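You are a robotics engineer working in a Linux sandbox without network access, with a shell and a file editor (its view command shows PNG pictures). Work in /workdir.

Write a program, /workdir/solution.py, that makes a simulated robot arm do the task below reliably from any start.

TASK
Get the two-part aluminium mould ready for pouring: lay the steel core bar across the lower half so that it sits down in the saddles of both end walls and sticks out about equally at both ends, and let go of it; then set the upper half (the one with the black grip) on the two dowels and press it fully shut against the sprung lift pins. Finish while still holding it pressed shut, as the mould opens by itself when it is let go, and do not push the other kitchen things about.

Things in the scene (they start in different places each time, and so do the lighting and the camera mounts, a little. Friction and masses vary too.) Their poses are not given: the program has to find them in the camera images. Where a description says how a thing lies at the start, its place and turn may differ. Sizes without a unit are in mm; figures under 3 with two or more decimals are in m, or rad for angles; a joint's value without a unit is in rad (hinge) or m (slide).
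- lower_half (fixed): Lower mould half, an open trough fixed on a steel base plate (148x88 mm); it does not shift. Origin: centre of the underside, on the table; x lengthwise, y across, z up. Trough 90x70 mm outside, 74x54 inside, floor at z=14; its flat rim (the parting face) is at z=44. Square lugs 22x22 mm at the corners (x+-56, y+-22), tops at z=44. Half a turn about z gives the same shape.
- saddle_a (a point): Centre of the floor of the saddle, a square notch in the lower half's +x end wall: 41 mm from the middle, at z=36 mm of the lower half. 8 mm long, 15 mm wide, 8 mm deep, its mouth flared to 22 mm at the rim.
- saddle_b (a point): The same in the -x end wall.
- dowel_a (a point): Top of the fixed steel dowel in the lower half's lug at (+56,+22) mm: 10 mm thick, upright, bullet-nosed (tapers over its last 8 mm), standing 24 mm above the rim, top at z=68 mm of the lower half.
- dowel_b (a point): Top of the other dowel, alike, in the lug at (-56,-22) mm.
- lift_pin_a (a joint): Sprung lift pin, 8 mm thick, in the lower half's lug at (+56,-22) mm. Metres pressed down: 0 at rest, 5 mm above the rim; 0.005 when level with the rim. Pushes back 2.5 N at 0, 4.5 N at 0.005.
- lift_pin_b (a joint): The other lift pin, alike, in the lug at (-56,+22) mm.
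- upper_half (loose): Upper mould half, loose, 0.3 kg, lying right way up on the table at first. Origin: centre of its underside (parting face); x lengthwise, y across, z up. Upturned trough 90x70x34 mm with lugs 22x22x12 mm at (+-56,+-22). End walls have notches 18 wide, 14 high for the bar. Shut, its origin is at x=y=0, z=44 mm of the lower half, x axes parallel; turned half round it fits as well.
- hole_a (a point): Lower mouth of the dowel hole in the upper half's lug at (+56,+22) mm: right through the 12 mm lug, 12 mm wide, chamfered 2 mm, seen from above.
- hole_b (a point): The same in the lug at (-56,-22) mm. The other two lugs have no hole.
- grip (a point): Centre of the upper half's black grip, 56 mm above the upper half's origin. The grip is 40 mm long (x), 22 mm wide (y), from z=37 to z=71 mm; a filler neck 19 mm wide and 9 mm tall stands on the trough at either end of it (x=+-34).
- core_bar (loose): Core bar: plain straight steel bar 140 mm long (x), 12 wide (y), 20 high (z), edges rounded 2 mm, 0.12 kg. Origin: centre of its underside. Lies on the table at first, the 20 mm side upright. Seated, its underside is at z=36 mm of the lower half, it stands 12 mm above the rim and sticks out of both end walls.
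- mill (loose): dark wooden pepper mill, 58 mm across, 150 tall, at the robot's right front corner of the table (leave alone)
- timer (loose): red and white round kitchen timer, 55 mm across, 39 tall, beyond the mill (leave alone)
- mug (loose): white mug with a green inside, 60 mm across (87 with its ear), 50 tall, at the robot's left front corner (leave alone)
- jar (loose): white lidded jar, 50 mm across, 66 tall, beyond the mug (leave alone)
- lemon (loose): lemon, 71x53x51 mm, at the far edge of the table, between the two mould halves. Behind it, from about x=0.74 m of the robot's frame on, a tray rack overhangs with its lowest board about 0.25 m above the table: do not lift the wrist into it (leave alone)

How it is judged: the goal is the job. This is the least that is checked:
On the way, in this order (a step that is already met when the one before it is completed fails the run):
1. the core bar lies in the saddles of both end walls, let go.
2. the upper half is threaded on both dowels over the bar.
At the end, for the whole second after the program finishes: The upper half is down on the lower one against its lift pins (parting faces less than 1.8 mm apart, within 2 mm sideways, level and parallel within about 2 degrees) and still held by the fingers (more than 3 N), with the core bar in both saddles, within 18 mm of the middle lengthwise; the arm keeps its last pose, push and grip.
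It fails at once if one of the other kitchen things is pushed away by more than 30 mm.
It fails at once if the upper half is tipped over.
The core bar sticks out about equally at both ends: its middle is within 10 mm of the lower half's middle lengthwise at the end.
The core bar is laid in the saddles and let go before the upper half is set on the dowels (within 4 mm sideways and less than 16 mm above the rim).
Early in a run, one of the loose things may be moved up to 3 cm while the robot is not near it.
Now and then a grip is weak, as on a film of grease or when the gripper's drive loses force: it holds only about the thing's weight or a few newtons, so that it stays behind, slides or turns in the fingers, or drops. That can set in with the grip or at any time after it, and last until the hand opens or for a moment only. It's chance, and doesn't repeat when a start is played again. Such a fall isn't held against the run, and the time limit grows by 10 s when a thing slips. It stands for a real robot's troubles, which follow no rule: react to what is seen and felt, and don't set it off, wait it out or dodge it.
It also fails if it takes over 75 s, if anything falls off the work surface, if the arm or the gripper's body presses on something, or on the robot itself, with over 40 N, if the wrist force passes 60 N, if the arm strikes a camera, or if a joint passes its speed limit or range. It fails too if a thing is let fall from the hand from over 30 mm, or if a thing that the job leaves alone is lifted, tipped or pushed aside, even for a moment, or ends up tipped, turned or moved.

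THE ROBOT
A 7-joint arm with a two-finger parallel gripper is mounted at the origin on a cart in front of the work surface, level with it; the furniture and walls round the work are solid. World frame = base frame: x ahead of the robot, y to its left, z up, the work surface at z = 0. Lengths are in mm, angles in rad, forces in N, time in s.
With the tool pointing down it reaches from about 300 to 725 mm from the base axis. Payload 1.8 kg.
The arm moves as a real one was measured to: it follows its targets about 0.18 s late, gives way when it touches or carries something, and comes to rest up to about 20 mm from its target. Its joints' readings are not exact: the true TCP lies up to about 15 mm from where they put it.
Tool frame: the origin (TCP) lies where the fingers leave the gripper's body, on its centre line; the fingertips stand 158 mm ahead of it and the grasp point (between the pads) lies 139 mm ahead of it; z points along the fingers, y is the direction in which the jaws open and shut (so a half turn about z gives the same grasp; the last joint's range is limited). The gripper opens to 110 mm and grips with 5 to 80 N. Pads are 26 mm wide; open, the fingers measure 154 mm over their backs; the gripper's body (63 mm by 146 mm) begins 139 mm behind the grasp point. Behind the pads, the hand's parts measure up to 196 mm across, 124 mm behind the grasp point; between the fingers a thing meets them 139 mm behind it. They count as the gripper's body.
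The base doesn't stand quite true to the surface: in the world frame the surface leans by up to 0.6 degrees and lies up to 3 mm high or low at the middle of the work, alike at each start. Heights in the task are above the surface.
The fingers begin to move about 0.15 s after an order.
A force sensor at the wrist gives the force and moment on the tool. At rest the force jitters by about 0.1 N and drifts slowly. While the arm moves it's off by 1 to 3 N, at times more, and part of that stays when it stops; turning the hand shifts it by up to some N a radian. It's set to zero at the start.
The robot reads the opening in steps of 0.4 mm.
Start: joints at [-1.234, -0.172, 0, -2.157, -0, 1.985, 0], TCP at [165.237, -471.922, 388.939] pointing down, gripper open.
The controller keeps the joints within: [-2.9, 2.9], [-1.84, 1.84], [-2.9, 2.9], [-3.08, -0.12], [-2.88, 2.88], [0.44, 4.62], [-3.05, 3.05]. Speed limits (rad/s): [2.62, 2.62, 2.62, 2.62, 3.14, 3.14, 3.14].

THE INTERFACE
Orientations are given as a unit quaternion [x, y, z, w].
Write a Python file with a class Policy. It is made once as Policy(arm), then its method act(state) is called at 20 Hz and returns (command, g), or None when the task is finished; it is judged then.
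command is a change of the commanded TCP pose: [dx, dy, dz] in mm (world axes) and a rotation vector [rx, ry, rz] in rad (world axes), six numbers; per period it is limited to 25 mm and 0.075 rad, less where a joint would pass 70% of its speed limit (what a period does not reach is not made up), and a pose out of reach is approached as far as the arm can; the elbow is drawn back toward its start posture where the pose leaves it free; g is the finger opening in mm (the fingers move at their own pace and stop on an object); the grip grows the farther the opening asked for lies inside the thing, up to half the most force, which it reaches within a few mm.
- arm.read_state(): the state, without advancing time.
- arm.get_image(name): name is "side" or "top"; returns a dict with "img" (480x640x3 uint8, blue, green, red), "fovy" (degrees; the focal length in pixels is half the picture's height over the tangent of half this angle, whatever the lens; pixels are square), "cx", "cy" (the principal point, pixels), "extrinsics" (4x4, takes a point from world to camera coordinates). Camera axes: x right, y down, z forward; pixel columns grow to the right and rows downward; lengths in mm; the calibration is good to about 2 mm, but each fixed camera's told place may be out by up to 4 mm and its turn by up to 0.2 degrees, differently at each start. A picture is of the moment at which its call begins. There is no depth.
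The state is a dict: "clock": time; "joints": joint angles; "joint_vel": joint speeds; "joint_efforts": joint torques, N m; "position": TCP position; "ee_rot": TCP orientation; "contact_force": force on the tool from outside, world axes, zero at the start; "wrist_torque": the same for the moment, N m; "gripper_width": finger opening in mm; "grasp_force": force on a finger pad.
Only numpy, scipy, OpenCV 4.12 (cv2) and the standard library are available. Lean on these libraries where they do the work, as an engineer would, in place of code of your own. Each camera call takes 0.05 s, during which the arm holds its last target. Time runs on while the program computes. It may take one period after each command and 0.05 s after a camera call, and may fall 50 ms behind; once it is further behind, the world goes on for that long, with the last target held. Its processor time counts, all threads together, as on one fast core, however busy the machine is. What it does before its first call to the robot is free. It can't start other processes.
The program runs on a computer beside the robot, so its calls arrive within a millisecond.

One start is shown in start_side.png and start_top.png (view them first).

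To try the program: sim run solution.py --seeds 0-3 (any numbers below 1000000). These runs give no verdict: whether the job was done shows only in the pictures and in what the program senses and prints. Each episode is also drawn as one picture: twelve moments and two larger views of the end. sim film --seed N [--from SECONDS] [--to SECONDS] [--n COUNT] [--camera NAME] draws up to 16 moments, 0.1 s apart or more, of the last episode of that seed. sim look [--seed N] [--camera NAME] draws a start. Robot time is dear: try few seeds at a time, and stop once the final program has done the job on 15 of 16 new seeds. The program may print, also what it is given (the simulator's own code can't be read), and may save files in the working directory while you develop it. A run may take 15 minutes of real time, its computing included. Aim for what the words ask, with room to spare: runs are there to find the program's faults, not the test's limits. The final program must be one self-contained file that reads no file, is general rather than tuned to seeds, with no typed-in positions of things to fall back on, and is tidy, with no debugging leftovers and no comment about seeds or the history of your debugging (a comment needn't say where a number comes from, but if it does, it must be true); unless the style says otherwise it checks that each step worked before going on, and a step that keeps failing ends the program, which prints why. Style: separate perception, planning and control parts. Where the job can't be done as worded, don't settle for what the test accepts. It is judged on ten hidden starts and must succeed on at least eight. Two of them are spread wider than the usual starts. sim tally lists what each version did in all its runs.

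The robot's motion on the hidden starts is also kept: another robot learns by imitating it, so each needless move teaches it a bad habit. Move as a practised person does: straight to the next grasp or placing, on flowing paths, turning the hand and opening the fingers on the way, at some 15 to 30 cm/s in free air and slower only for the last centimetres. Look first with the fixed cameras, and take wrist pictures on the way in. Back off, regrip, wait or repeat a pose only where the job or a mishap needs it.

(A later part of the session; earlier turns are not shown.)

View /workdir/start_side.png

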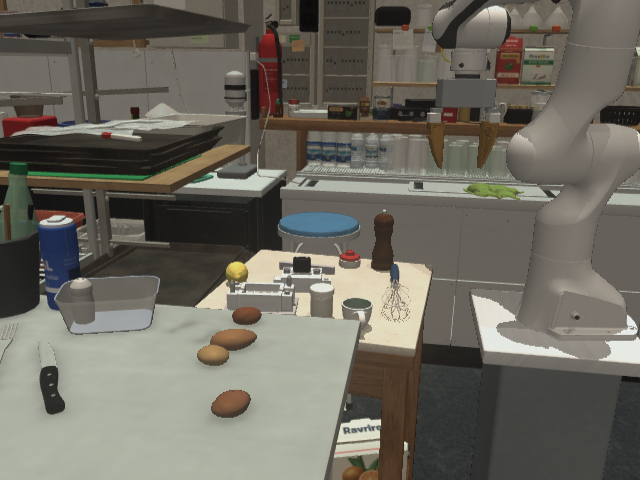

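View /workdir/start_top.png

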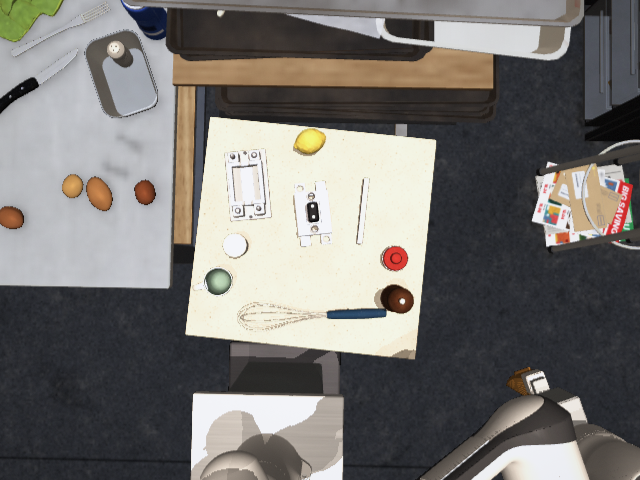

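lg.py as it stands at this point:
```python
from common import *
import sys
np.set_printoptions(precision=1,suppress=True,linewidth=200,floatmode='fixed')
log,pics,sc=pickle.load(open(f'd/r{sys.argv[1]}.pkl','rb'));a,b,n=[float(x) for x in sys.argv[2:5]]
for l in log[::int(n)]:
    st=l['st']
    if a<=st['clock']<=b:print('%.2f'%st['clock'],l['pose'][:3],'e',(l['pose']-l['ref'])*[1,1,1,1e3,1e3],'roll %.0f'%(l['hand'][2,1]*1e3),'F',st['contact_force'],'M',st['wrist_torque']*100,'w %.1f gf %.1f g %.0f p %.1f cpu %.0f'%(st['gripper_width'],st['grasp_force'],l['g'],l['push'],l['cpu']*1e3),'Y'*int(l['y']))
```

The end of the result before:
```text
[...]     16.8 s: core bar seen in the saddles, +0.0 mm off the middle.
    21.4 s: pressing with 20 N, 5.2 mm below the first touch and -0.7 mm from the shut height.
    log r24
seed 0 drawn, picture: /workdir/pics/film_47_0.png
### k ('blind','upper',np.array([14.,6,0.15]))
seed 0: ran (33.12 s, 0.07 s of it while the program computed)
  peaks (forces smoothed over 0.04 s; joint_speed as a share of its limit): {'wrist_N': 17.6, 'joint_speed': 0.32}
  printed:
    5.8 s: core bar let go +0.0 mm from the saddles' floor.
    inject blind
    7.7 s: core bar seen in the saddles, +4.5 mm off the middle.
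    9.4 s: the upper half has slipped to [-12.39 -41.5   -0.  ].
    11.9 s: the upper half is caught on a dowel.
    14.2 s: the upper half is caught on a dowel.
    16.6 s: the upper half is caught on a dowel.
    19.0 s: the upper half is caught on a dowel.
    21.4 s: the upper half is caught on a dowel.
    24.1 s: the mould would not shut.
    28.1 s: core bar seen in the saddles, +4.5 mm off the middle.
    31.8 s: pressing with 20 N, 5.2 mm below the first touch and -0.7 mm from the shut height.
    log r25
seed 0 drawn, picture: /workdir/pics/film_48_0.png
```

```bash
cd /workdir && python3 lg.py 23 10.5 14 1; echo; python3 lg.py 23 16.8 18.3 2; echo; python3 lg.py 24 4.8 7.6 2; echo;  python3 lg.py 24 10 15.4 2
```

```bash
cd /workdir && python3 lg.py 25 8 12 2; cat sv.py
```

```text
10.50 [543.0  65.0  63.4] e [ 0.4 -1.1  1.5  3.6 -3.3] roll 1 F [-5.3 -1.7  0.5] M [ 8.5 25.4  3.0] w 35.9 gf 0.0 g 36 p 0.0 cpu 1 
10.55 [543.3  65.8  60.6] e [ 0.7 -0.4  0.7  4.1 -3.0] roll 2 F [-5.2 -2.0  0.2] M [ 2.9 24.6  3.3] w 35.9 gf 0.0 g 36 p 0.0 cpu 2 
10.60 [543.2  66.2  57.8] e [ 0.6 -0.0 -0.1  4.6 -1.8] roll 2 F [-5.1 -2.2 -0.2] M [-0.9 25.3  2.9] w 35.9 gf 0.0 g 36 p 0.0 cpu 1 
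10.65 [543.0  66.5  55.2] e [ 0.5  0.3 -0.7  5.0 -0.7] roll 2 F [-5.0 -2.4  0.0] M [-0.4 26.2  5.9] w 35.9 gf 0.0 g 36 p 0.0 cpu 1 
10.70 [543.0  66.7  52.9] e [ 0.4  0.5 -1.0  5.0 -0.1] roll 2 F [-4.9 -2.2  0.2] M [-0.1 26.9  5.1] w 35.9 gf 0.0 g 36 p 0.0 cpu 2 
10.75 [543.1  66.8  51.0] e [ 0.6  0.6 -1.0  4.9 -0.2] roll 3 F [-5.6 -2.4 -0.0] M [-0.6 26.5  4.4] w 35.9 gf 0.0 g 36 p 0.0 cpu 1 
10.80 [543.3  66.8  49.5] e [ 0.7  0.6 -0.7  4.8 -0.4] roll 3 F [-5.8 -2.4 -0.2] M [ 1.2 26.0  4.0] w 35.9 gf 0.0 g 36 p 0.0 cpu 1 
10.85 [543.3  66.7  48.4] e [ 0.8  0.5 -0.3  4.6 -0.6] roll 2 F [-5.6 -2.2 -0.4] M [-1.0 24.7  5.7] w 35.9 gf 0.0 g 36 p 0.0 cpu 3 
10.90 [543.2  66.6  47.6] e [ 0.7  0.4 -0.0  4.5 -0.5] roll 2 F [-5.2 -2.1 -0.3] M [ 0.9 25.0  3.6] w 35.9 gf 0.0 g 0 p 0.0 cpu 2 
10.95 [543.1  66.5  46.9] e [ 0.6  0.3  0.2  4.4 -0.5] roll 2 F [-5.2 -2.1 -0.4] M [-1.0 25.5  4.1] w 35.9 gf 0.0 g 0 p 0.0 cpu 2 
11.00 [543.0  66.4  46.5] e [ 0.4  0.2  0.2  4.3 -0.6] roll 2 F [-5.3 -1.9 -0.6] M [ 0.1 25.8  4.6] w 35.9 gf 0.0 g 0 p 0.0 cpu 0 
11.05 [542.9  66.3  46.2] e [ 0.3  0.1  0.1  4.1 -0.6] roll 1 F [-5.2 -1.9 -0.4] M [-0.1 26.6  3.3] w 35.9 gf 0.0 g 0 p 0.0 cpu 3 
11.10 [542.7  66.2  46.0] e [ 0.2 -0.0  0.0  3.9 -0.4] roll 1 F [-5.5 -2.2 -0.5] M [-0.3 26.8  4.7] w 26.8 gf 0.0 g 0 p 0.0 cpu 2 
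11.15 [542.7  66.0  45.9] e [ 0.1 -0.2 -0.1  3.9 -0.4] roll 0 F [-5.9 -2.0 -0.0] M [ 8.5 32.6  7.2] w 11.3 gf 2.7 g 0 p 0.0 cpu 1 
11.20 [542.7  65.9  45.9] e [ 0.2 -0.3 -0.1  3.9 -0.7] roll -0 F [-5.6 -2.0 -0.4] M [-2.9 27.5  5.1] w 9.4 gf 40.0 g 0 p 0.0 cpu 1 
11.25 [542.7  65.9  45.9] e [ 0.2 -0.3 -0.1  3.9 -0.7] roll -0 F [-5.8 -2.1  0.3] M [-2.0 33.6  4.7] w 9.4 gf 40.0 g 0 p -1.2 cpu 7 
11.35 [542.7  65.9  45.8] e [ 0.2 -0.3 -0.2  3.9 -0.9] roll -1 F [-5.8 -2.1  0.6] M [-1.0 33.0  4.4] w 8.7 gf 22.2 g 0 p -1.2 cpu 27 
11.40 [542.7  65.9  45.8] e [ 0.2 -0.3  1.8  4.0 -1.0] roll -1 F [-5.7 -2.1 -0.1] M [ 0.3 26.2  0.9] w 11.3 gf 3.9 g 0 p -1.2 cpu 2 Y
11.45 [542.8  65.9  45.9] e [ 0.2 -0.3  0.5  4.1 -1.1] roll -1 F [-5.5 -2.0 -1.0] M [-0.3 24.4  5.3] w 11.7 gf 2.4 g 0 p -1.2 cpu 1 Y
11.50 [543.0  65.9  46.4] e [ 0.4 -0.3 -0.4  4.1 -2.0] roll -1 F [-5.7 -2.1 -1.7] M [-0.7 28.7  4.9] w 11.7 gf 2.2 g 0 p -1.2 cpu 1 Y
11.55 [543.4  65.9  47.5] e [ 0.8 -0.3 -0.6  4.1 -3.4] roll -1 F [-5.6 -1.8 -0.7] M [ 2.1 28.5  4.8] w 11.7 gf 2.2 g 0 p -1.2 cpu 1 Y
11.60 [543.6  65.8  48.7] e [ 1.0 -0.4 -0.5  4.1 -4.4] roll -1 F [-5.6 -1.8 -0.0] M [ 4.8 26.3  4.6] w 11.3 gf 2.2 g 0 p -1.2 cpu 1 Y
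11.65 [543.8  65.8  49.4] e [ 1.2 -0.5 -0.1  4.2 -5.2] roll -2 F [-5.7 -1.9  0.5] M [ 2.6 34.5  5.3] w 11.3 gf 2.2 g 0 p -1.2 cpu 1 Y
11.70 [543.8  65.7  49.5] e [ 1.2 -0.5  0.4  4.2 -5.3] roll -2 F [-5.6 -2.0 -0.1] M [ 5.1 26.3  4.7] w 11.3 gf 2.2 g 0 p -1.2 cpu 3 Y
11.75 [543.6  65.6  49.1] e [ 1.0 -0.6  1.0  4.2 -4.8] roll -2 F [-5.3 -2.2  0.1] M [ 7.3 23.4  5.2] w 11.3 gf 2.2 g 0 p -1.2 cpu 1 Y
11.80 [543.4  65.6  48.5] e [ 0.8 -0.7  1.6  4.3 -4.1] roll -3 F [-5.4 -1.8  0.1] M [ 6.8 29.0  4.5] w 11.3 gf 2.2 g 0 p -1.2 cpu 2 Y
11.85 [543.6  65.5  47.7] e [ 0.9 -0.7  2.1  4.3 -4.2] roll -3 F [-5.6 -2.1  0.0] M [ 6.5 30.0  4.7] w 11.7 gf 2.2 g 0 p -1.2 cpu 3 Y
11.90 [543.9  65.5  46.8] e [ 1.2 -0.7  2.4  4.3 -4.9] roll -3 F [-5.0 -2.1 -0.1] M [ 1.3 25.8  3.8] w 11.7 gf 2.2 g 0 p -1.2 cpu 1 Y
11.95 [544.1  65.4  45.9] e [ 1.3 -0.8  2.3  4.2 -5.3] roll -3 F [-4.6 -2.0 -0.4] M [ 4.6 24.0  3.4] w 11.7 gf 2.2 g 0 p -1.2 cpu 1 Y
12.00 [544.0  65.4  45.1] e [ 1.2 -0.8  2.0  4.2 -5.0] roll -3 F [-5.1 -2.1 -0.5] M [ 6.8 23.7  5.9] w 11.7 gf 2.2 g 0 p -1.2 cpu 2 Y
12.05 [543.7  65.3  44.6] e [ 1.0 -0.9  1.7  4.3 -4.3] roll -4 F [-5.4 -1.9 -0.7] M [ 5.4 24.3  2.7] w 11.7 gf 2.2 g 0 p -1.2 cpu 1 Y
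12.10 [543.6  65.2  44.3] e [ 0.8 -1.0  1.4  4.3 -3.9] roll -4 F [-5.4 -1.9 -0.4] M [ 5.9 24.5  2.3] w 11.7 gf 2.2 g 0 p -1.2 cpu 1 Y
12.15 [543.6  65.2  44.2] e [ 0.8 -1.0  1.4  4.4 -4.0] roll -4 F [-5.3 -1.9 -0.2] M [ 6.8 30.0  4.7] w 11.7 gf 2.2 g 0 p -1.2 cpu 1 Y
12.20 [543.6  65.2  44.2] e [ 0.8 -1.0  1.3  4.4 -4.0] roll -4 F [-5.3 -1.8 -0.2] M [ 5.4 30.1  4.8] w 11.7 gf 2.2 g 0 p -1.2 cpu 1 Y
12.25 [543.6  65.1  44.2] e [ 0.0  0.0  0.0  0.0 -4.1] roll -5 F [-5.4 -1.7 -0.1] M [ 8.7 28.2  4.6] w 11.7 gf 2.2 g 28 p 0.0 cpu 1 Y
12.30 [543.6  65.1  44.2] e [-0.0 -0.0 -0.0  0.1 -4.1] roll -5 F [-5.5 -1.7 -0.2] M [ 7.5 27.5  3.5] w 11.7 gf 2.2 g 28 p 0.0 cpu 2 Y
12.35 [543.6  65.0  44.2] e [ 0.0 -0.1 -0.0  0.0 -4.2] roll -5 F [-5.4 -1.6 -0.1] M [ 8.4 26.8  4.2] w 11.7 gf 2.2 g 28 p 0.0 cpu 1 Y
12.40 [543.6  64.8  44.2] e [ 0.0 -0.3 -0.0 -0.2 -4.2] roll -5 F [-5.7 -1.5 -0.3] M [ 9.3 28.8  5.8] w 11.7 gf 2.2 g 28 p 0.0 cpu 1 Y
12.45 [543.7  64.4  44.2] e [ 0.1 -0.7 -0.0 -0.8 -4.2] roll -6 F [-5.7 -1.8 -0.1] M [ 0.4 26.5  4.9] w 20.0 gf 0.0 g 36 p 0.0 cpu 9 
12.50 [543.7  64.0  44.2] e [ 0.1 -1.2 -0.1 -1.6 -4.2] roll -6 F [-5.2 -1.8 -0.3] M [-0.3 27.7  3.0] w 25.3 gf 0.0 g 36 p 0.0 cpu 1 
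12.55 [543.7  63.6  44.1] e [ 0.1 -1.5 -0.1 -2.1 -4.3] roll -6 F [-5.2 -1.9 -0.1] M [ 0.0 23.9  3.0] w 26.8 gf 0.0 g 36 p 0.0 cpu 2 
12.60 [543.8  63.5  44.1] e [ 0.2 -1.7 -0.1 -2.2 -4.3] roll -6 F [-5.1 -2.0 -0.2] M [-2.2 25.8  3.1] w 27.6 gf 0.0 g 36 p 0.0 cpu 1 
12.65 [543.7  63.7  44.1] e [ 0.2 -1.5 -0.1 -1.7 -4.3] roll -6 F [-5.2 -1.9 -0.2] M [ 2.2 25.9  3.4] w 32.9 gf 0.0 g 36 p 0.0 cpu 3 
12.70 [543.7  64.0  44.1] e [ 0.2 -1.2 -0.3 -0.7 -4.3] roll -6 F [-5.3 -2.2 -0.3] M [ 0.4 26.2  2.4] w 34.8 gf 0.0 g 36 p 0.0 cpu 2 
12.75 [543.6  64.5  44.1] e [ 0.3 -1.0 -0.5  0.8 -4.3] roll -6 F [-5.6 -1.9 -0.0] M [ 2.5 26.0  4.3] w 35.5 gf 0.0 g 36 p 0.0 cpu 2 
12.80 [543.6  64.8  44.2] e [ 0.5 -0.8 -0.8  2.4 -4.4] roll -7 F [-5.3 -1.5 -0.4] M [ 4.1 24.4  3.5] w 35.9 gf 0.0 g 36 p 0.0 cpu 2 
12.85 [543.7  65.1  44.3] e [ 0.7 -0.8 -1.0  3.8 -4.8] roll -7 F [-5.4 -1.7 -0.3] M [ 3.6 24.8  4.4] w 35.9 gf 0.0 g 0 p 0.0 cpu 2 
12.90 [543.7  65.1  44.6] e [ 1.0 -0.9 -1.0  4.7 -5.1] roll -7 F [-5.2 -1.9 -0.3] M [ 1.2 24.4  4.4] w 35.9 gf 0.0 g 0 p 0.0 cpu 1 
12.95 [543.5  65.2  44.9] e [ 0.8 -1.0 -0.9  4.6 -4.4] roll -6 F [-5.3 -2.3 -0.1] M [ 2.2 27.1  3.2] w 35.9 gf 0.0 g 0 p 0.0 cpu 1 
13.00 [543.1  65.2  45.2] e [ 0.5 -1.0 -0.7  4.1 -3.4] roll -6 F [-5.2 -2.3 -0.2] M [-0.6 27.2  4.5] w 35.9 gf 0.0 g 0 p 0.0 cpu 1 
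13.05 [542.9  65.4  45.6] e [ 0.3 -0.8 -0.4  3.7 -2.9] roll -6 F [-5.3 -2.3 -0.2] M [ 0.7 28.0  2.1] w 26.8 gf 0.0 g 0 p 0.0 cpu 1 
13.10 [543.0  65.6  45.9] e [ 0.4 -0.6 -0.1  3.6 -3.2] roll -6 F [-5.3 -2.9  0.8] M [-36.7  31.2   3.7] w 11.3 gf 2.7 g 0 p 0.0 cpu 1 
13.15 [542.9  65.9  46.1] e [ 0.4 -0.4  0.1  3.4 -3.3] roll -5 F [-5.1 -2.1 -1.0] M [ 4.1 25.9  5.0] w 7.6 gf 40.0 g 0 p 0.0 cpu 1 
13.20 [542.7  66.1  46.0] e [ 0.1 -0.1  0.0  3.1 -2.7] roll -5 F [-5.4 -2.0 -0.9] M [ 2.4 24.8  4.6] w 7.6 gf 40.0 g 24 p 0.0 cpu 1 
13.25 [542.5  66.2  45.9] e [-0.0  0.0 -0.1  2.5 -2.3] roll -5 F [-5.3 -2.1 -0.4] M [-0.6 25.2  3.4] w 7.6 gf 40.0 g 24 p 0.0 cpu 2 
13.30 [542.5  66.2  46.0] e [-0.0  0.0 -0.0  2.0 -2.2] roll -5 F [-5.3 -2.2 -0.7] M [ 3.5 24.3  4.1] w 7.6 gf 40.0 g 24 p 0.0 cpu 1 
13.35 [542.6  66.2  46.0] e [-0.0 -0.0 -0.0  1.6 -2.2] roll -5 F [-5.4 -2.1 -0.5] M [ 1.4 25.6  4.9] w 7.6 gf 40.0 g 24 p 0.0 cpu 1 
13.40 [542.6  66.2  46.0] e [-0.0 -0.0 -0.0  1.0 -2.1] roll -4 F [-5.6 -2.1 -0.3] M [-0.6 27.9  2.6] w 15.9 gf 0.0 g 24 p 0.0 cpu 2 
13.45 [542.6  66.2  46.0] e [ 0.0 -0.0  0.0  0.5 -2.2] roll -4 F [-5.7 -1.9 -0.1] M [ 0.6 28.1  4.5] w 21.2 gf 0.0 g 28 p 0.0 cpu 6 
13.50 [542.6  66.2  46.1] e [ 0.0 -0.0  0.1  0.0 -2.2] roll -4 F [-5.7 -2.0 -0.3] M [ 0.8 25.9  5.9] w 23.1 gf 0.0 g 28 p 0.0 cpu 1 
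13.55 [542.6  66.2  46.2] e [ 0.0  0.0  0.2 -0.4 -2.3] roll -4 F [-5.7 -1.9 -0.3] M [ 0.4 26.9  2.7] w 23.8 gf 0.0 g 28 p 0.0 cpu 1 
13.60 [542.6  66.2  46.3] e [ 0.0  0.0  0.3 -0.8 -2.3] roll -3 F [-5.6 -2.0 -0.5] M [-1.5 26.2  4.4] w 23.8 gf 0.0 g 28 p 0.0 cpu 2 
13.70 [542.3  66.4  47.8] e [-0.3  0.2  0.6 -2.8 -1.7] roll -2 F [-5.3 -2.2 -1.1] M [-1.9 25.3  5.5] w 27.6 gf 0.0 g 28 p 0.0 cpu 36 
13.75 [541.8  66.8  49.9] e [-0.7  0.6  0.7 -4.9 -0.7] roll -1 F [-5.4 -1.8 -0.9] M [ 1.6 24.8  1.2] w 28.0 gf 0.0 g 28 p 0.0 cpu 1 
13.80 [541.7  67.2  53.0] e [-0.9  0.9  0.7 -6.7 -0.6] roll 0 F [-5.8 -2.7 -0.5] M [-1.4 26.2  5.8] w 28.0 gf 0.0 g 28 p 0.0 cpu 2 
13.85 [541.5  67.8  57.2] e [-1.0  1.6  0.5 -6.2  0.9] roll 3 F [-6.1 -1.3 -0.8] M [ 7.6 27.3  3.6] w 28.0 gf 0.0 g 28 p 0.0 cpu 3 
13.90 [541.6  67.7  62.7] e [-0.8  1.9  0.5 -2.4  2.4] roll 6 F [-6.1 -1.3 -1.0] M [16.0 26.1  6.0] w 28.0 gf 0.0 g 28 p 0.0 cpu 3 
14.00 [541.1  61.1  76.3] e [ 0.4 -0.1  0.6  1.3  2.2] roll 6 F [-5.1  0.3  0.5] M [18.8 12.6  4.8] w 28.0 gf 0.0 g 28 p 0.0 cpu 36 

16.85 [533.5  40.4  72.3] e [-0.0 -0.8  0.0 -1.2  2.2] roll -1 F [-4.5 -1.2  0.4] M [16.2 18.6  3.8] w 35.9 gf 0.0 g 36 p 0.0 cpu 2 
16.95 [539.1  55.8  68.1] e [-0.0 -0.9  0.0 -0.6  1.4] roll 1 F [-5.0 -1.4 -0.5] M [16.7 17.9  4.3] w 35.9 gf 0.0 g 36 p 0.0 cpu 1 
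17.05 [541.7  63.3  63.6] e [-0.2 -1.1 -0.5  0.5  1.5] roll -0 F [-4.8 -1.4  0.3] M [11.4 21.0  5.3] w 35.9 gf 0.0 g 36 p 0.0 cpu 1 
17.15 [542.8  66.4  59.4] e [ 0.2  0.2 -0.8  1.9  1.3] roll 1 F [-5.7 -1.4  0.1] M [ 2.3 25.2  5.4] w 35.9 gf 0.0 g 36 p 0.0 cpu 1 
17.25 [543.2  67.3  55.9] e [ 0.6  1.1 -0.6  2.5  1.4] roll 2 F [-5.6 -2.0 -0.1] M [-0.2 24.9  4.0] w 35.9 gf 0.0 g 36 p 0.0 cpu 1 
17.35 [543.4  67.3  52.6] e [ 0.8  1.1 -0.4  2.5  1.0] roll 2 F [-5.4 -2.2 -0.5] M [ 0.4 24.7  4.6] w 35.9 gf 0.0 g 36 p 0.0 cpu 2 
17.45 [543.1  67.2  49.6] e [ 0.5  1.0 -0.1  2.5  0.9] roll 2 F [-5.7 -2.3 -0.7] M [-1.8 27.2  4.3] w 35.9 gf 0.0 g 36 p 0.0 cpu 4 
17.55 [542.7  66.7  47.4] e [0.1 0.5 0.0 2.1 1.2] roll 2 F [-5.6 -2.0 -1.0] M [-0.9 27.2  3.7] w 35.9 gf 0.0 g 0 p 0.0 cpu 2 
17.65 [542.8  66.3  46.4] e [0.1 0.1 0.2 1.8 0.8] roll 1 F [-5.6 -2.1 -0.9] M [-1.1 26.0  3.9] w 35.9 gf 0.0 g 0 p 0.0 cpu 3 
17.75 [542.7  66.3  46.1] e [0.1 0.0 0.1 1.9 0.7] roll 1 F [-5.8 -1.9 -0.5] M [-0.0 24.4  4.4] w 26.8 gf 0.0 g 0 p 0.0 cpu 1 
17.85 [542.7  66.1  46.0] e [ 0.0 -0.1  0.0  2.0  0.6] roll 0 F [-5.9 -1.7 -0.0] M [ 5.2 32.4  5.2] w 7.6 gf 40.0 g 0 p 0.0 cpu 1 
17.95 [542.7  66.1  46.0] e [ 0.1 -0.1  0.0  2.1  0.5] roll -0 F [-6.0 -1.7  0.5] M [ 2.3 34.1  3.7] w 7.6 gf 40.0 g 24 p 0.0 cpu 1 
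18.05 [542.7  66.1  46.0] e [ 0.1 -0.1  0.0  2.2  0.3] roll -1 F [-5.9 -1.8  0.9] M [ 3.0 37.6  4.3] w 7.6 gf 40.0 g 24 p 0.0 cpu 1 
18.15 [542.7  66.0  45.9] e [ 0.1 -0.2 -0.1  2.2  0.1] roll -1 F [-5.6 -1.9 -0.4] M [ 1.0 27.3  3.6] w 21.2 gf 0.0 g 28 p 0.0 cpu 6 
18.25 [542.7  65.7  45.9] e [ 0.1 -0.5 -0.1  1.9 -0.0] roll -2 F [-5.9 -2.1 -0.5] M [-0.3 27.4  5.0] w 23.8 gf 0.0 g 28 p 0.0 cpu 2 

4.85 [555.3  63.6  77.7] e [-1.5 -0.2 -1.6  3.7  2.8] roll 3 F [-5.1 -1.7 -1.0] M [ 9.6 26.8  4.6] w 9.8 gf 40.0 g 0 p -1.2 cpu 1 
4.95 [556.2  64.4  72.7] e [-0.7  0.2 -1.1  3.4  1.9] roll 2 F [-5.4 -1.6 -1.1] M [ 0.8 27.1  3.2] w 9.8 gf 40.0 g 0 p -1.2 cpu 1 
5.10 [558.4  63.0  63.0] e [ 1.5 -1.1  1.1  3.1 -2.0] roll 2 F [-5.9 -1.7 -0.7] M [ 7.5 18.4  3.7] w 19.7 gf 0.1 g 0 p -1.2 cpu 1 
5.20 [558.0  62.2  56.3] e [ 1.1 -2.0  1.7  2.4 -1.3] roll 1 F [-5.4 -3.0 -0.6] M [-2.2 26.3  6.0] w 20.0 gf 0.0 g 0 p -1.2 cpu 2 
5.30 [557.7  62.6  50.1] e [ 0.8 -1.6  1.2  1.8 -1.8] roll 0 F [-5.0 -2.3 -0.8] M [-2.1 25.9  5.2] w 20.0 gf 0.0 g 0 p -1.2 cpu 1 Y
5.40 [558.2  63.5  47.1] e [ 1.3 -0.7  2.4  2.7 -3.5] roll -0 F [-4.9 -1.4  0.4] M [ 5.8 11.9  3.0] w 9.4 gf 40.0 g 0 p -1.2 cpu 2 Y
5.55 [559.2  63.2  46.9] e [ 0.6 -0.3 -0.0 -0.2 -6.7] roll -2 F [-6.6 -1.4  8.2] M [29.6 69.4  5.1] w 9.4 gf 40.0 g 0 p -1.2 cpu 29 
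5.70 [559.0  63.0  47.6] e [ 0.4 -0.5  0.6 -0.0 -6.4] roll -3 F [-5.1 -2.2 -1.8] M [-1.4 19.6  2.1] w 9.4 gf 40.0 g 0 p -1.2 cpu 37 
5.80 [557.2  63.1  50.8] e [-1.4 -0.4 -1.2 -3.4 -0.2] roll -1 F [-5.6 -2.1 -1.9] M [-2.9 35.0  4.3] w 9.4 gf 40.0 g 0 p -1.2 cpu 1 
5.90 [558.4  63.5  57.2] e [-0.2  0.0 -0.3  1.9  1.0] roll 2 F [-5.5 -3.0 -1.0] M [ 0.7 28.3  3.3] w 9.4 gf 40.0 g 0 p -1.2 cpu 2 
6.05 [560.2  63.1  69.0] e [ 1.6 -0.4  0.2  0.3  0.5] roll 2 F [-5.2 -2.0 -1.1] M [-2.6 24.8  4.5] w 9.4 gf 40.0 g 0 p -1.2 cpu 3 
6.15 [559.3  63.3  76.3] e [ 0.7 -0.2 -1.1  1.0  1.6] roll 2 F [-5.6 -1.9 -0.9] M [-3.0 24.6  2.9] w 9.4 gf 40.0 g 0 p -1.2 cpu 3 
6.30 [557.4  65.1  86.1] e [-0.1  0.5 -1.4  2.5  2.1] roll 2 F [-6.0 -2.7 -0.9] M [-5.0 27.3  2.7] w 9.4 gf 40.0 g 0 p -1.2 cpu 32 
6.40 [555.5  67.4  90.3] e [ 0.4  0.8 -0.2  5.8  0.9] roll 2 F [-5.4 -2.2 -0.9] M [-2.5 27.1  2.7] w 9.4 gf 40.0 g 0 p -1.2 cpu 1 
6.50 [552.3  69.8  91.0] e [-0.1  0.9  0.2  3.8  1.6] roll 0 F [-6.2 -2.1 -0.7] M [-0.8 27.0  5.3] w 9.4 gf 40.0 g 0 p -1.2 cpu 2 
6.65 [549.1  71.7  85.8] e [-1.2  0.9 -0.4  3.9  1.8] roll -0 F [-5.3 -1.8 -0.8] M [ 2.7 28.9  3.3] w 9.4 gf 40.0 g 0 p -1.2 cpu 2 
6.75 [549.1  71.5  79.5] e [-1.1  0.5  0.2  2.4  1.6] roll 1 F [-5.6 -2.1 -0.9] M [ 2.0 26.9  4.1] w 9.4 gf 40.0 g 0 p -1.2 cpu 1 
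6.90 [549.7  70.1  68.3] e [-0.4 -0.8  1.0  0.8  0.9] roll 0 F [-5.7 -2.1 -0.1] M [-0.4 24.1  3.9] w 9.4 gf 40.0 g 0 p -1.2 cpu 29 
7.00 [550.1  70.0  61.3] e [-0.1 -1.0  0.4  0.5  0.1] roll 0 F [-5.5 -2.0 -1.5] M [-0.8 24.4  4.5] w 9.4 gf 40.0 g 0 p -1.2 cpu 3 Y
7.10 [549.5  70.3  55.9] e [-0.6 -0.7 -0.1  0.0  2.5] roll 0 F [-5.5 -1.6 -1.0] M [ 0.1 30.3  3.1] w 9.4 gf 40.0 g 0 p -1.2 cpu 2 Y
7.20 [550.6  68.9  53.8] e [ 0.5 -2.1  1.9 -1.5 -0.3] roll -2 F [-5.4 -2.2 -0.4] M [-14.1  26.4   4.6] w 9.4 gf 40.0 g 0 p -1.2 cpu 1 Y
7.30 [550.9  67.5  52.0] e [ 0.0  0.0  0.0  0.0 -1.7] roll -3 F [-5.7 -4.6  1.9] M [-88.3  37.8   5.7] w 9.4 gf 40.0 g 28 p 0.0 cpu 1 Y
7.40 [550.6  66.7  50.0] e [-0.3 -0.8 -1.9 -0.1 -1.7] roll -4 F [-5.3 -3.1 -0.9] M [-45.5  21.9  10.7] w 9.4 gf 40.0 g 28 p 0.0 cpu 1 Y
7.50 [550.1  66.1  48.9] e [-0.8 -1.3 -3.1 -0.7  0.2] roll -5 F [-5.2 -1.9 -0.5] M [ 2.0 20.7  3.5] w 18.1 gf 0.0 g 28 p 0.0 cpu 0 Y
7.60 [550.2  65.4  48.9] e [-0.7 -2.0 -3.0 -1.6 -0.1] roll -6 F [-5.1 -1.9 -0.4] M [-0.1 23.8  6.3] w 26.8 gf 0.0 g 28 p 0.0 cpu 3 

10.00 [570.9 -93.8  81.4] e [-0.8 -0.5  0.4 -8.9  4.2] roll -1 F [-6.2 -2.4 -0.9] M [-17.7  30.3   6.6] w 35.9 gf 0.0 g 36 p 0.0 cpu 32 
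10.10 [567.3 -69.0  81.2] e [-1.3 -0.9  0.2 -6.9  4.1] roll -2 F [-5.1 -2.6 -0.3] M [-1.7 28.5  5.9] w 35.9 gf 0.0 g 36 p 0.0 cpu 1 
10.20 [564.7 -42.9  81.3] e [-0.7 -0.2  0.3 -5.1  2.9] roll -1 F [-6.2 -1.5 -1.1] M [-0.1 27.2  4.9] w 35.9 gf 0.0 g 36 p 0.0 cpu 3 
10.35 [560.2  -4.1  81.2] e [-0.5  0.7  0.2 -7.2  2.1] roll -2 F [-5.6 -2.9 -1.0] M [ 5.2 25.2  4.0] w 35.9 gf 0.0 g 36 p 0.0 cpu 1 
10.45 [557.0  19.7  80.9] e [-0.6  0.0  0.0 -0.9  1.6] roll -2 F [-6.1 -0.1 -0.5] M [16.4 30.5  3.9] w 35.9 gf 0.0 g 36 p 0.0 cpu 2 
10.60 [554.2  42.6  77.9] e [-0.2 -3.1  0.6 -1.2 -0.8] roll -1 F [-5.3 -1.5  0.2] M [12.0 29.8  4.6] w 35.9 gf 0.0 g 36 p 0.0 cpu 21 
10.70 [553.2  50.1  74.0] e [-0.3 -2.9  1.4  1.8 -1.3] roll -0 F [-5.1 -1.5  0.8] M [11.7 30.1  4.5] w 35.9 gf 0.0 g 36 p 0.0 cpu 1 
10.80 [553.6  53.2  68.9] e [ 0.3 -1.1  1.3  3.0 -1.9] roll 1 F [-6.0 -2.5  0.1] M [ 2.8 27.3  4.5] w 35.9 gf 0.0 g 36 p 0.0 cpu 3 
10.90 [553.9  54.4  63.2] e [ 0.6  0.0  0.2  3.9 -1.7] roll 2 F [-4.9 -2.1 -0.4] M [ 2.3 26.4  5.2] w 35.9 gf 0.0 g 36 p 0.0 cpu 2 
11.00 [553.6  54.6  58.2] e [ 0.3  0.2 -0.7  4.3 -0.2] roll 2 F [-5.3 -2.1 -0.9] M [ 0.5 27.4  3.4] w 35.9 gf 0.0 g 36 p 0.0 cpu 3 
11.10 [553.7  54.7  54.3] e [ 0.4  0.3 -0.6  3.9 -0.2] roll 2 F [-5.5 -2.6 -0.7] M [-1.8 25.5  3.0] w 35.9 gf 0.0 g 36 p 0.0 cpu 2 
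11.20 [553.8  54.9  51.2] e [ 0.5  0.5  0.0  3.7 -0.4] roll 2 F [-5.9 -1.7 -0.8] M [-1.9 24.8  4.8] w 35.9 gf 0.0 g 0 p 0.0 cpu 1 
11.30 [553.5  55.1  49.3] e [ 0.2  0.7  0.3  3.5 -0.1] roll 2 F [-5.9 -2.2 -0.4] M [ 0.4 29.1  4.6] w 35.9 gf 0.0 g 0 p 0.0 cpu 1 
11.40 [553.4  54.9  48.7] e [ 0.1  0.5  0.2  3.4 -0.3] roll 2 F [-5.6 -2.2  0.2] M [-2.8 23.6  7.1] w 26.8 gf 0.4 g 0 p 0.0 cpu 2 
11.50 [556.0  59.5  50.7] e [ 2.7  5.1  2.2  5.6 -8.1] roll 5 F [-5.3 -1.0  0.1] M [14.8 16.3  4.4] w 9.4 gf 37.8 g 0 p 0.0 cpu 2 
11.65 [556.0  57.7  50.5] e [ 0.2 -2.3 -0.1 -4.5 -8.0] roll 4 F [-5.9  3.9  4.4] M [254.8  38.8  10.9] w 9.4 gf 39.4 g 0 p -1.2 cpu 26 
11.80 [555.5  60.4  51.2] e [-0.3  0.5  0.6  1.3 -6.9] roll 3 F [-5.3 -1.7 -1.9] M [ 1.8 23.5  4.8] w 9.4 gf 37.8 g 0 p -1.2 cpu 37 
11.90 [553.8  60.3  54.7] e [-2.1  0.4 -0.9  1.8  0.4] roll 1 F [-5.4 -2.3 -2.0] M [-1.9 34.0  4.2] w 9.4 gf 37.8 g 0 p -1.2 cpu 2 
12.00 [556.2  60.1  61.3] e [ 0.3  0.2  0.2  1.4 -0.9] roll 0 F [-5.0 -2.7 -2.0] M [-1.1 24.6  3.1] w 9.4 gf 37.8 g 0 p -1.2 cpu 1 
12.15 [557.4  60.0  72.2] e [1.6 0.1 0.2 1.1 0.1] roll -1 F [-4.5 -2.2 -1.4] M [ 0.9 23.9  3.9] w 9.4 gf 37.8 g 0 p -1.2 cpu 1 
12.25 [556.4  59.8  79.0] e [ 0.6 -0.1 -1.3  1.1  1.3] roll -1 F [-5.7 -1.2 -1.2] M [ 0.5 29.6  5.2] w 9.4 gf 37.8 g 0 p -1.2 cpu 1 
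12.40 [556.3  60.1  88.4] e [ 0.6 -0.4 -1.2  1.1  0.9] roll -1 F [-6.0 -2.3 -1.3] M [-8.5 26.8  4.8] w 9.4 gf 37.8 g 0 p -1.2 cpu 30 
12.50 [555.9  62.8  91.9] e [ 0.5  0.0 -0.3  3.0  0.4] roll -1 F [-5.3 -1.8 -0.8] M [-5.7 24.4  3.3] w 9.4 gf 37.8 g 0 p -1.2 cpu 1 
12.60 [555.5  66.7  92.9] e [ 0.6  0.4  0.4  2.1 -0.3] roll -1 F [-5.1 -1.3 -0.5] M [ 3.8 22.0  3.7] w 9.4 gf 37.8 g 0 p -1.2 cpu 2 
12.75 [553.9  70.2  90.9] e [-0.3 -0.0  0.9  2.3  1.2] roll -1 F [-5.8 -1.7  0.0] M [ 3.9 24.3  4.6] w 9.4 gf 37.8 g 0 p -1.2 cpu 1 
12.85 [552.9  70.4  85.2] e [-1.3 -0.5  0.7  1.5  1.4] roll -1 F [-6.0 -2.0 -0.4] M [-0.8 28.3  2.9] w 9.4 gf 37.8 g 0 p -1.2 cpu 1 
13.00 [553.0  70.7  72.9] e [-1.2 -0.2  0.2  0.5  1.2] roll 0 F [-5.3 -2.5 -1.1] M [ 0.3 26.8  4.4] w 9.4 gf 37.8 g 0 p -1.2 cpu 30 
13.10 [553.0  70.8  65.2] e [-1.1 -0.1 -0.2  0.5  2.2] roll 0 F [-5.3 -1.3 -1.9] M [ 0.2 26.9  5.0] w 9.4 gf 37.8 g 0 p -1.2 cpu 2 
13.20 [553.6  70.7  59.5] e [-0.6 -0.2 -0.2  0.3  1.9] roll 0 F [-5.5 -2.0 -1.1] M [-1.4 25.8  3.5] w 9.4 gf 37.8 g 0 p -1.2 cpu 2 Y
13.30 [554.4  69.6  56.3] e [ 0.2 -1.3  0.9  0.7  0.0] roll -2 F [-5.8 -3.4  1.8] M [-37.0  38.9   2.1] w 9.4 gf 38.1 g 0 p -1.2 cpu 1 Y
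13.45 [555.4  68.0  55.7] e [ 0.5 -0.8 -0.4 -1.1 -3.0] roll -2 F [-6.7 -2.9  4.6] M [-43.9  54.9   3.8] w 9.4 gf 38.6 g 0 p -1.2 cpu 30 
13.55 [555.6  67.6  55.9] e [ 0.6 -1.1 -0.5 -1.7 -3.4] roll -2 F [-5.7 -2.0 -0.4] M [-7.5 29.8  4.1] w 9.4 gf 37.9 g 0 p -1.2 cpu 1 
13.65 [554.7  67.8  57.7] e [-0.2 -1.0 -1.1 -1.0 -1.5] roll -3 F [-6.1 -2.3 -2.5] M [-2.3 29.7  3.5] w 9.4 gf 37.8 g 0 p -1.2 cpu 2 
13.80 [555.4  68.6  69.0] e [ 0.4 -0.1  0.0 -1.3  0.8] roll -3 F [-5.9 -2.8 -0.8] M [ 1.2 27.9  2.9] w 9.4 gf 37.8 g 0 p -1.2 cpu 1 
13.90 [556.9  69.3  79.1] e [ 2.0  0.7  0.7 -2.2 -1.5] roll -0 F [-5.6 -1.9 -0.5] M [ 7.1 16.3  4.9] w 9.4 gf 37.8 g 0 p -1.2 cpu 1 
14.05 [554.6  65.9  88.8] e [ 0.3 -0.2 -0.4  0.3  1.5] roll -0 F [-5.9 -1.2 -0.8] M [ 4.2 30.9  7.0] w 9.4 gf 37.8 g 0 p -1.2 cpu 28 
14.15 [554.7  61.6  92.1] e [ 1.0 -1.3  0.0 -1.5  0.5] roll -1 F [-5.7 -1.7 -0.7] M [-7.6 30.3  5.1] w 9.4 gf 37.8 g 0 p -1.2 cpu 2 
14.25 [553.6  59.5  91.8] e [ 0.6 -0.7  0.3 -0.5  1.7] roll 0 F [-5.1 -2.4 -0.5] M [-5.6 22.9  5.5] w 9.4 gf 37.8 g 0 p -1.2 cpu 1 
14.40 [551.3  58.9  84.3] e [-1.4 -0.0 -0.2 -0.4  1.1] roll 1 F [-5.2 -2.7 -0.9] M [-0.6 26.5  2.5] w 9.4 gf 37.8 g 0 p -1.2 cpu 1 
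14.50 [551.1  58.5  77.0] e [-1.7 -0.4  0.3 -1.2  1.3] roll 1 F [-5.4 -1.5 -0.7] M [-0.8 28.0  2.3] w 9.4 gf 37.8 g 0 p -1.2 cpu 3 
14.65 [552.2  58.4  66.4] e [-0.5 -0.6  1.1 -2.2  0.6] roll 2 F [-5.5 -2.2 -1.2] M [-2.6 23.7  5.4] w 9.4 gf 37.8 g 0 p -1.2 cpu 31 
14.75 [552.7  58.5  60.0] e [-0.1 -0.5  0.3 -2.2  0.2] roll 3 F [-5.4 -2.2 -1.5] M [-0.5 22.4  4.3] w 9.4 gf 37.8 g 0 p -1.2 cpu 3 Y
14.85 [552.1  58.3  55.0] e [-0.7 -0.7 -0.4 -1.1  2.6] roll 1 F [-5.8 -2.0 -1.7] M [-1.9 28.0  4.6] w 9.4 gf 37.8 g 0 p -1.2 cpu 2 Y
14.95 [552.7  58.6  51.5] e [-0.0 -0.4 -0.1 -0.5  1.4] roll 2 F [-5.6 -1.5 -1.2] M [24.9 25.4  5.7] w 9.4 gf 37.9 g 0 p -1.2 cpu 1 Y
15.05 [553.6  59.2  50.6] e [ 0.0  0.0  0.0  0.0 -0.9] roll 2 F [-6.2 -2.0  2.8] M [ 1.0 41.2  5.2] w 9.4 gf 38.0 g 28 p 0.0 cpu 2 Y
15.15 [553.7  59.0  50.6] e [ 0.1 -0.2  0.0 -0.2 -1.3] roll 2 F [-6.1 -1.6  2.1] M [15.8 34.2  4.5] w 9.4 gf 38.1 g 28 p 0.0 cpu 1 Y
15.25 [553.7  59.1  50.6] e [ 0.1 -0.1 -0.0 -0.1 -1.2] roll 2 F [-5.9 -1.8 -0.3] M [ 2.4 35.0  3.9] w 18.1 gf 0.0 g 28 p 0.0 cpu 2 Y
15.35 [553.5  59.0  50.1] e [-0.1 -0.2 -0.4 -0.1 -0.5] roll 2 F [-5.5 -2.2 -0.3] M [ 0.2 26.2  6.1] w 26.8 gf 0.0 g 28 p 0.0 cpu 1
```

```text
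8.00 [ 597.9 -185.3   57.6] e [-0.0 -0.2 -0.1 -5.1  1.6] roll 2 F [-6.9 -4.2 -0.2] M [-9.0 30.7  7.4] w 46.1 gf 0.0 g 46 p 0.0 cpu 1 
8.10 [ 597.7 -185.2   52.7] e [-0.2 -0.2 -0.2 -5.2  1.6] roll 2 F [-6.3 -3.8 -0.1] M [-8.9 30.9  4.1] w 46.1 gf 0.0 g 46 p 0.0 cpu 1 
8.20 [ 597.8 -185.2   48.6] e [-0.1 -0.2 -0.2 -5.2  1.3] roll 2 F [-6.8 -3.9 -0.1] M [-7.6 29.1  6.0] w 46.1 gf 0.0 g 46 p 0.0 cpu 1 
8.30 [ 597.9 -185.3   45.0] e [ 0.0 -0.2 -0.0 -5.2  1.1] roll 2 F [-6.2 -4.2 -0.2] M [-9.7 30.7  5.3] w 46.1 gf 0.0 g 46 p 0.0 cpu 2 
8.40 [ 597.9 -185.2   42.5] e [ 0.0 -0.2  0.3 -5.3  0.9] roll 2 F [-6.5 -4.1 -0.2] M [-9.6 30.7  7.4] w 46.1 gf 0.0 g 0 p 0.0 cpu 1 
8.50 [ 597.8 -185.2   41.4] e [-0.0 -0.2  0.3 -5.3  0.8] roll 2 F [-6.3 -3.9 -0.3] M [-7.9 30.0  8.0] w 46.1 gf 0.0 g 0 p 0.0 cpu 1 
8.60 [ 598.1 -185.5   41.2] e [ 0.3 -0.4  0.2 -5.4 -0.1] roll 1 F [-8.1 -0.2  4.4] M [176.8  91.5 -21.4] w 20.8 gf 41.3 g 0 p 0.0 cpu 2 
8.70 [ 598.3 -185.3   41.1] e [ 0.5 -0.3  0.1 -5.8 -1.0] roll 1 F [-6.9 -4.2  2.2] M [-11.5  51.1   8.8] w 20.4 gf 39.1 g 0 p -2.9 cpu 2 
8.80 [ 598.4 -185.4   41.2] e [ 0.5 -0.4  0.2 -5.9 -1.1] roll 1 F [-6.4 -4.2 -1.0] M [-12.8  33.5   7.9] w 20.4 gf 39.2 g 0 p -2.9 cpu 2 
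8.90 [ 598.7 -185.5   42.0] e [ 0.8 -0.4 -0.4 -5.8 -1.9] roll 0 F [-6.2 -4.3 -4.3] M [-6.0 25.3  6.3] w 20.4 gf 39.2 g 0 p -2.9 cpu 1 
9.00 [ 598.5 -185.1   47.1] e [ 0.7 -0.1 -1.2 -5.2 -1.7] roll 0 F [-6.6 -5.1 -4.2] M [-17.1  30.4   7.8] w 20.4 gf 39.2 g 0 p -2.9 cpu 2 
9.10 [ 598.1 -181.8   58.7] e [ 0.6  1.2 -0.9 -0.5  0.2] roll 1 F [-7.0 -5.8 -4.8] M [-32.5  22.1   4.8] w 20.4 gf 39.2 g 0 p -2.9 cpu 1 
9.20 [ 597.7 -172.1   75.8] e [ 1.6  2.4  0.2 -1.7  0.2] roll 1 F [-5.7 -6.5 -3.9] M [-35.6  19.2   7.9] w 20.4 gf 39.2 g 0 p -2.9 cpu 2 
9.35 [ 593.3 -143.9  101.3] e [ 1.8  3.1  1.1 -3.7 -0.6] roll 0 F [-5.3 -5.0 -2.3] M [-28.4  17.3   5.0] w 20.4 gf 39.2 g 0 p -2.9 cpu 37 
9.50 [ 585.0 -107.8  115.3] e [-0.4  2.0 -1.3 -1.9  0.9] roll -1 F [-6.4 -3.8 -1.7] M [-13.0  11.1   8.3] w 20.4 gf 39.2 g 0 p -2.9 cpu 47 
9.60 [579.4 -84.2 118.4] e [-1.9  0.4 -0.5 -2.5  3.7] roll -2 F [-4.7 -3.9 -1.3] M [-2.9 26.3  6.0] w 20.4 gf 39.2 g 0 p -2.9 cpu 3 
9.70 [575.1 -60.9 119.8] e [-2.2 -1.1 -1.2 -3.1  5.1] roll -2 F [-6.0 -2.8 -3.7] M [-5.3 29.5  4.4] w 20.4 gf 39.2 g 0 p -2.9 cpu 3 
9.85 [572.5 -24.4 123.0] e [-0.6 -0.1 -0.1 -6.4  2.7] roll -4 F [-6.1 -2.1 -2.4] M [ 9.1 21.2  5.7] w 20.4 gf 39.2 g 0 p -2.9 cpu 3 
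9.95 [571.0  -1.5 124.2] e [-0.5  0.5  0.7  0.1  1.6] roll -3 F [-6.3 -1.4 -3.6] M [ 7.8 23.4  6.2] w 20.4 gf 39.2 g 0 p -2.9 cpu 1 
10.10 [569.0  28.2 124.0] e [-0.9 -2.0  0.5 -2.9  0.8] roll -3 F [-4.6 -1.9 -3.2] M [ 3.9 20.3  4.1] w 20.4 gf 39.2 g 0 p -2.9 cpu 38 
10.20 [568.0  45.3 123.4] e [-1.1 -2.4  0.6  0.7 -0.5] roll -3 F [-6.0 -0.1 -3.7] M [23.3 23.5  4.5] w 20.4 gf 39.2 g 0 p -2.9 cpu 1 
10.30 [567.7  56.6 121.5] e [-1.0 -1.9  1.3  3.6 -1.4] roll -1 F [-5.6 -1.0 -2.2] M [22.7 28.4  5.2] w 20.4 gf 39.2 g 0 p -2.9 cpu 1 
10.45 [568.9  62.8 114.4] e [ 0.5 -0.4  0.7  5.5 -2.6] roll 1 F [-5.5 -1.0 -3.5] M [ 8.0 17.1  4.8] w 20.4 gf 39.2 g 0 p -2.9 cpu 2 
10.55 [568.9  63.3 109.0] e [ 0.5  0.1 -0.4  6.1 -1.0] roll 1 F [-4.8 -2.2 -1.8] M [-7.3 19.1  3.9] w 20.4 gf 39.2 g 0 p -2.9 cpu 1 
10.70 [570.1  64.0 107.2] e [ 1.7  0.8  3.9  6.5 -3.7] roll 2 F [-5.1 -2.0  2.5] M [-4.0 52.4  7.6] w 20.4 gf 39.3 g 0 p -2.9 cpu 40 
10.80 [570.6  64.2 106.5] e [ 0.3  0.1  0.0 -0.3 -6.5] roll 2 F [-5.8 -1.6  4.9] M [22.9 60.9  7.3] w 20.4 gf 39.4 g 0 p 0.1 cpu 1 Y
10.90 [571.4  64.7 105.9] e [ 1.1  0.7  0.0  0.1 -9.4] roll 3 F [-5.8 -2.1  3.3] M [-15.1  74.8   7.9] w 20.4 gf 39.4 g 0 p 3.1 cpu 0 Y
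11.00 [571.4  64.6 105.8] e [ 1.1  0.6  0.0  0.3 -9.4] roll 2 F [-4.8 -1.3  3.6] M [13.1 44.5  4.8] w 20.4 gf 39.4 g 0 p 5.0 cpu 1 Y
11.10 [571.2  64.7 105.5] e [ 1.0  0.6  0.0  0.6 -9.0] roll 2 F [-3.1 -1.3  6.0] M [ 22.9 -16.2   4.4] w 20.4 gf 39.5 g 0 p 5.0 cpu 1 Y
11.20 [571.2  64.7 105.5] e [ 0.9  0.7  0.0  0.9 -9.0] roll 1 F [-3.1 -1.0  6.3] M [ 24.1 -17.8   3.4] w 20.4 gf 39.5 g 0 p 5.0 cpu 1 Y
11.30 [571.2  64.7 105.4] e [ 0.9  0.7  0.0  1.2 -9.2] roll 1 F [-3.2 -1.0  6.4] M [ 27.5 -15.6   6.0] w 20.4 gf 39.5 g 0 p 5.0 cpu 1 Y
11.40 [571.2  64.7 105.4] e [ 1.0  0.7  0.0  1.4 -9.3] roll 0 F [-3.3 -0.8  6.5] M [ 33.1 -13.6   4.1] w 20.4 gf 39.5 g 0 p 5.0 cpu 1 Y
11.50 [571.2  64.8 105.4] e [ 1.0  0.8  0.0  1.6 -9.4] roll -0 F [-3.3 -0.7  6.3] M [ 35.5 -13.4   2.6] w 20.4 gf 39.5 g 0 p 5.0 cpu 2 Y
11.60 [571.3  64.8 105.4] e [ 1.0  0.8  0.0  1.8 -9.5] roll -1 F [-3.4 -0.6  6.5] M [ 42.6 -12.5   2.7] w 20.4 gf 39.5 g 0 p 5.0 cpu 1 Y
11.70 [571.3  64.8 105.3] e [ 1.0  0.8  0.0  2.0 -9.7] roll -1 F [-3.3 -0.6  6.5] M [ 43.9 -12.9   4.1] w 20.4 gf 39.5 g 0 p 5.0 cpu 1 Y
11.80 [571.3  64.8 105.3] e [ 1.0  0.8  0.0  2.2 -9.8] roll -2 F [-3.2 -0.4  6.7] M [ 46.4 -10.7   3.4] w 20.4 gf 39.5 g 0 p 5.0 cpu 1 Y
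11.90 [571.3  64.8 105.3] e [ 1.0  0.8  0.0  2.4 -9.9] roll -2 F [-3.2 -0.4  6.6] M [ 50.9 -11.6   0.6] w 20.4 gf 39.5 g 0 p 5.0 cpu 1 Y
from common import *
import sys
log,pics,sc=pickle.load(open(f'd/r{sys.argv[1]}.pkl','rb'));A=[]
for c in pics:
    if c['name']=='side' and c['st']['clock']>1: A.append(zoom(c['img'],proj(c,tf(tool(c['st']),(0,0,160))),48,36,5));cv2.putText(A[-1],'%.2f'%c['st']['clock'],(5,20),0,.7,(0,255,0))
A=A[:20];A+=[A[0]*0]*(-len(A)%4)
cv2.imwrite('d/S.png',np.vstack([np.hstack(A[i:i+4]) for i in range(0,len(A),4)]))
```

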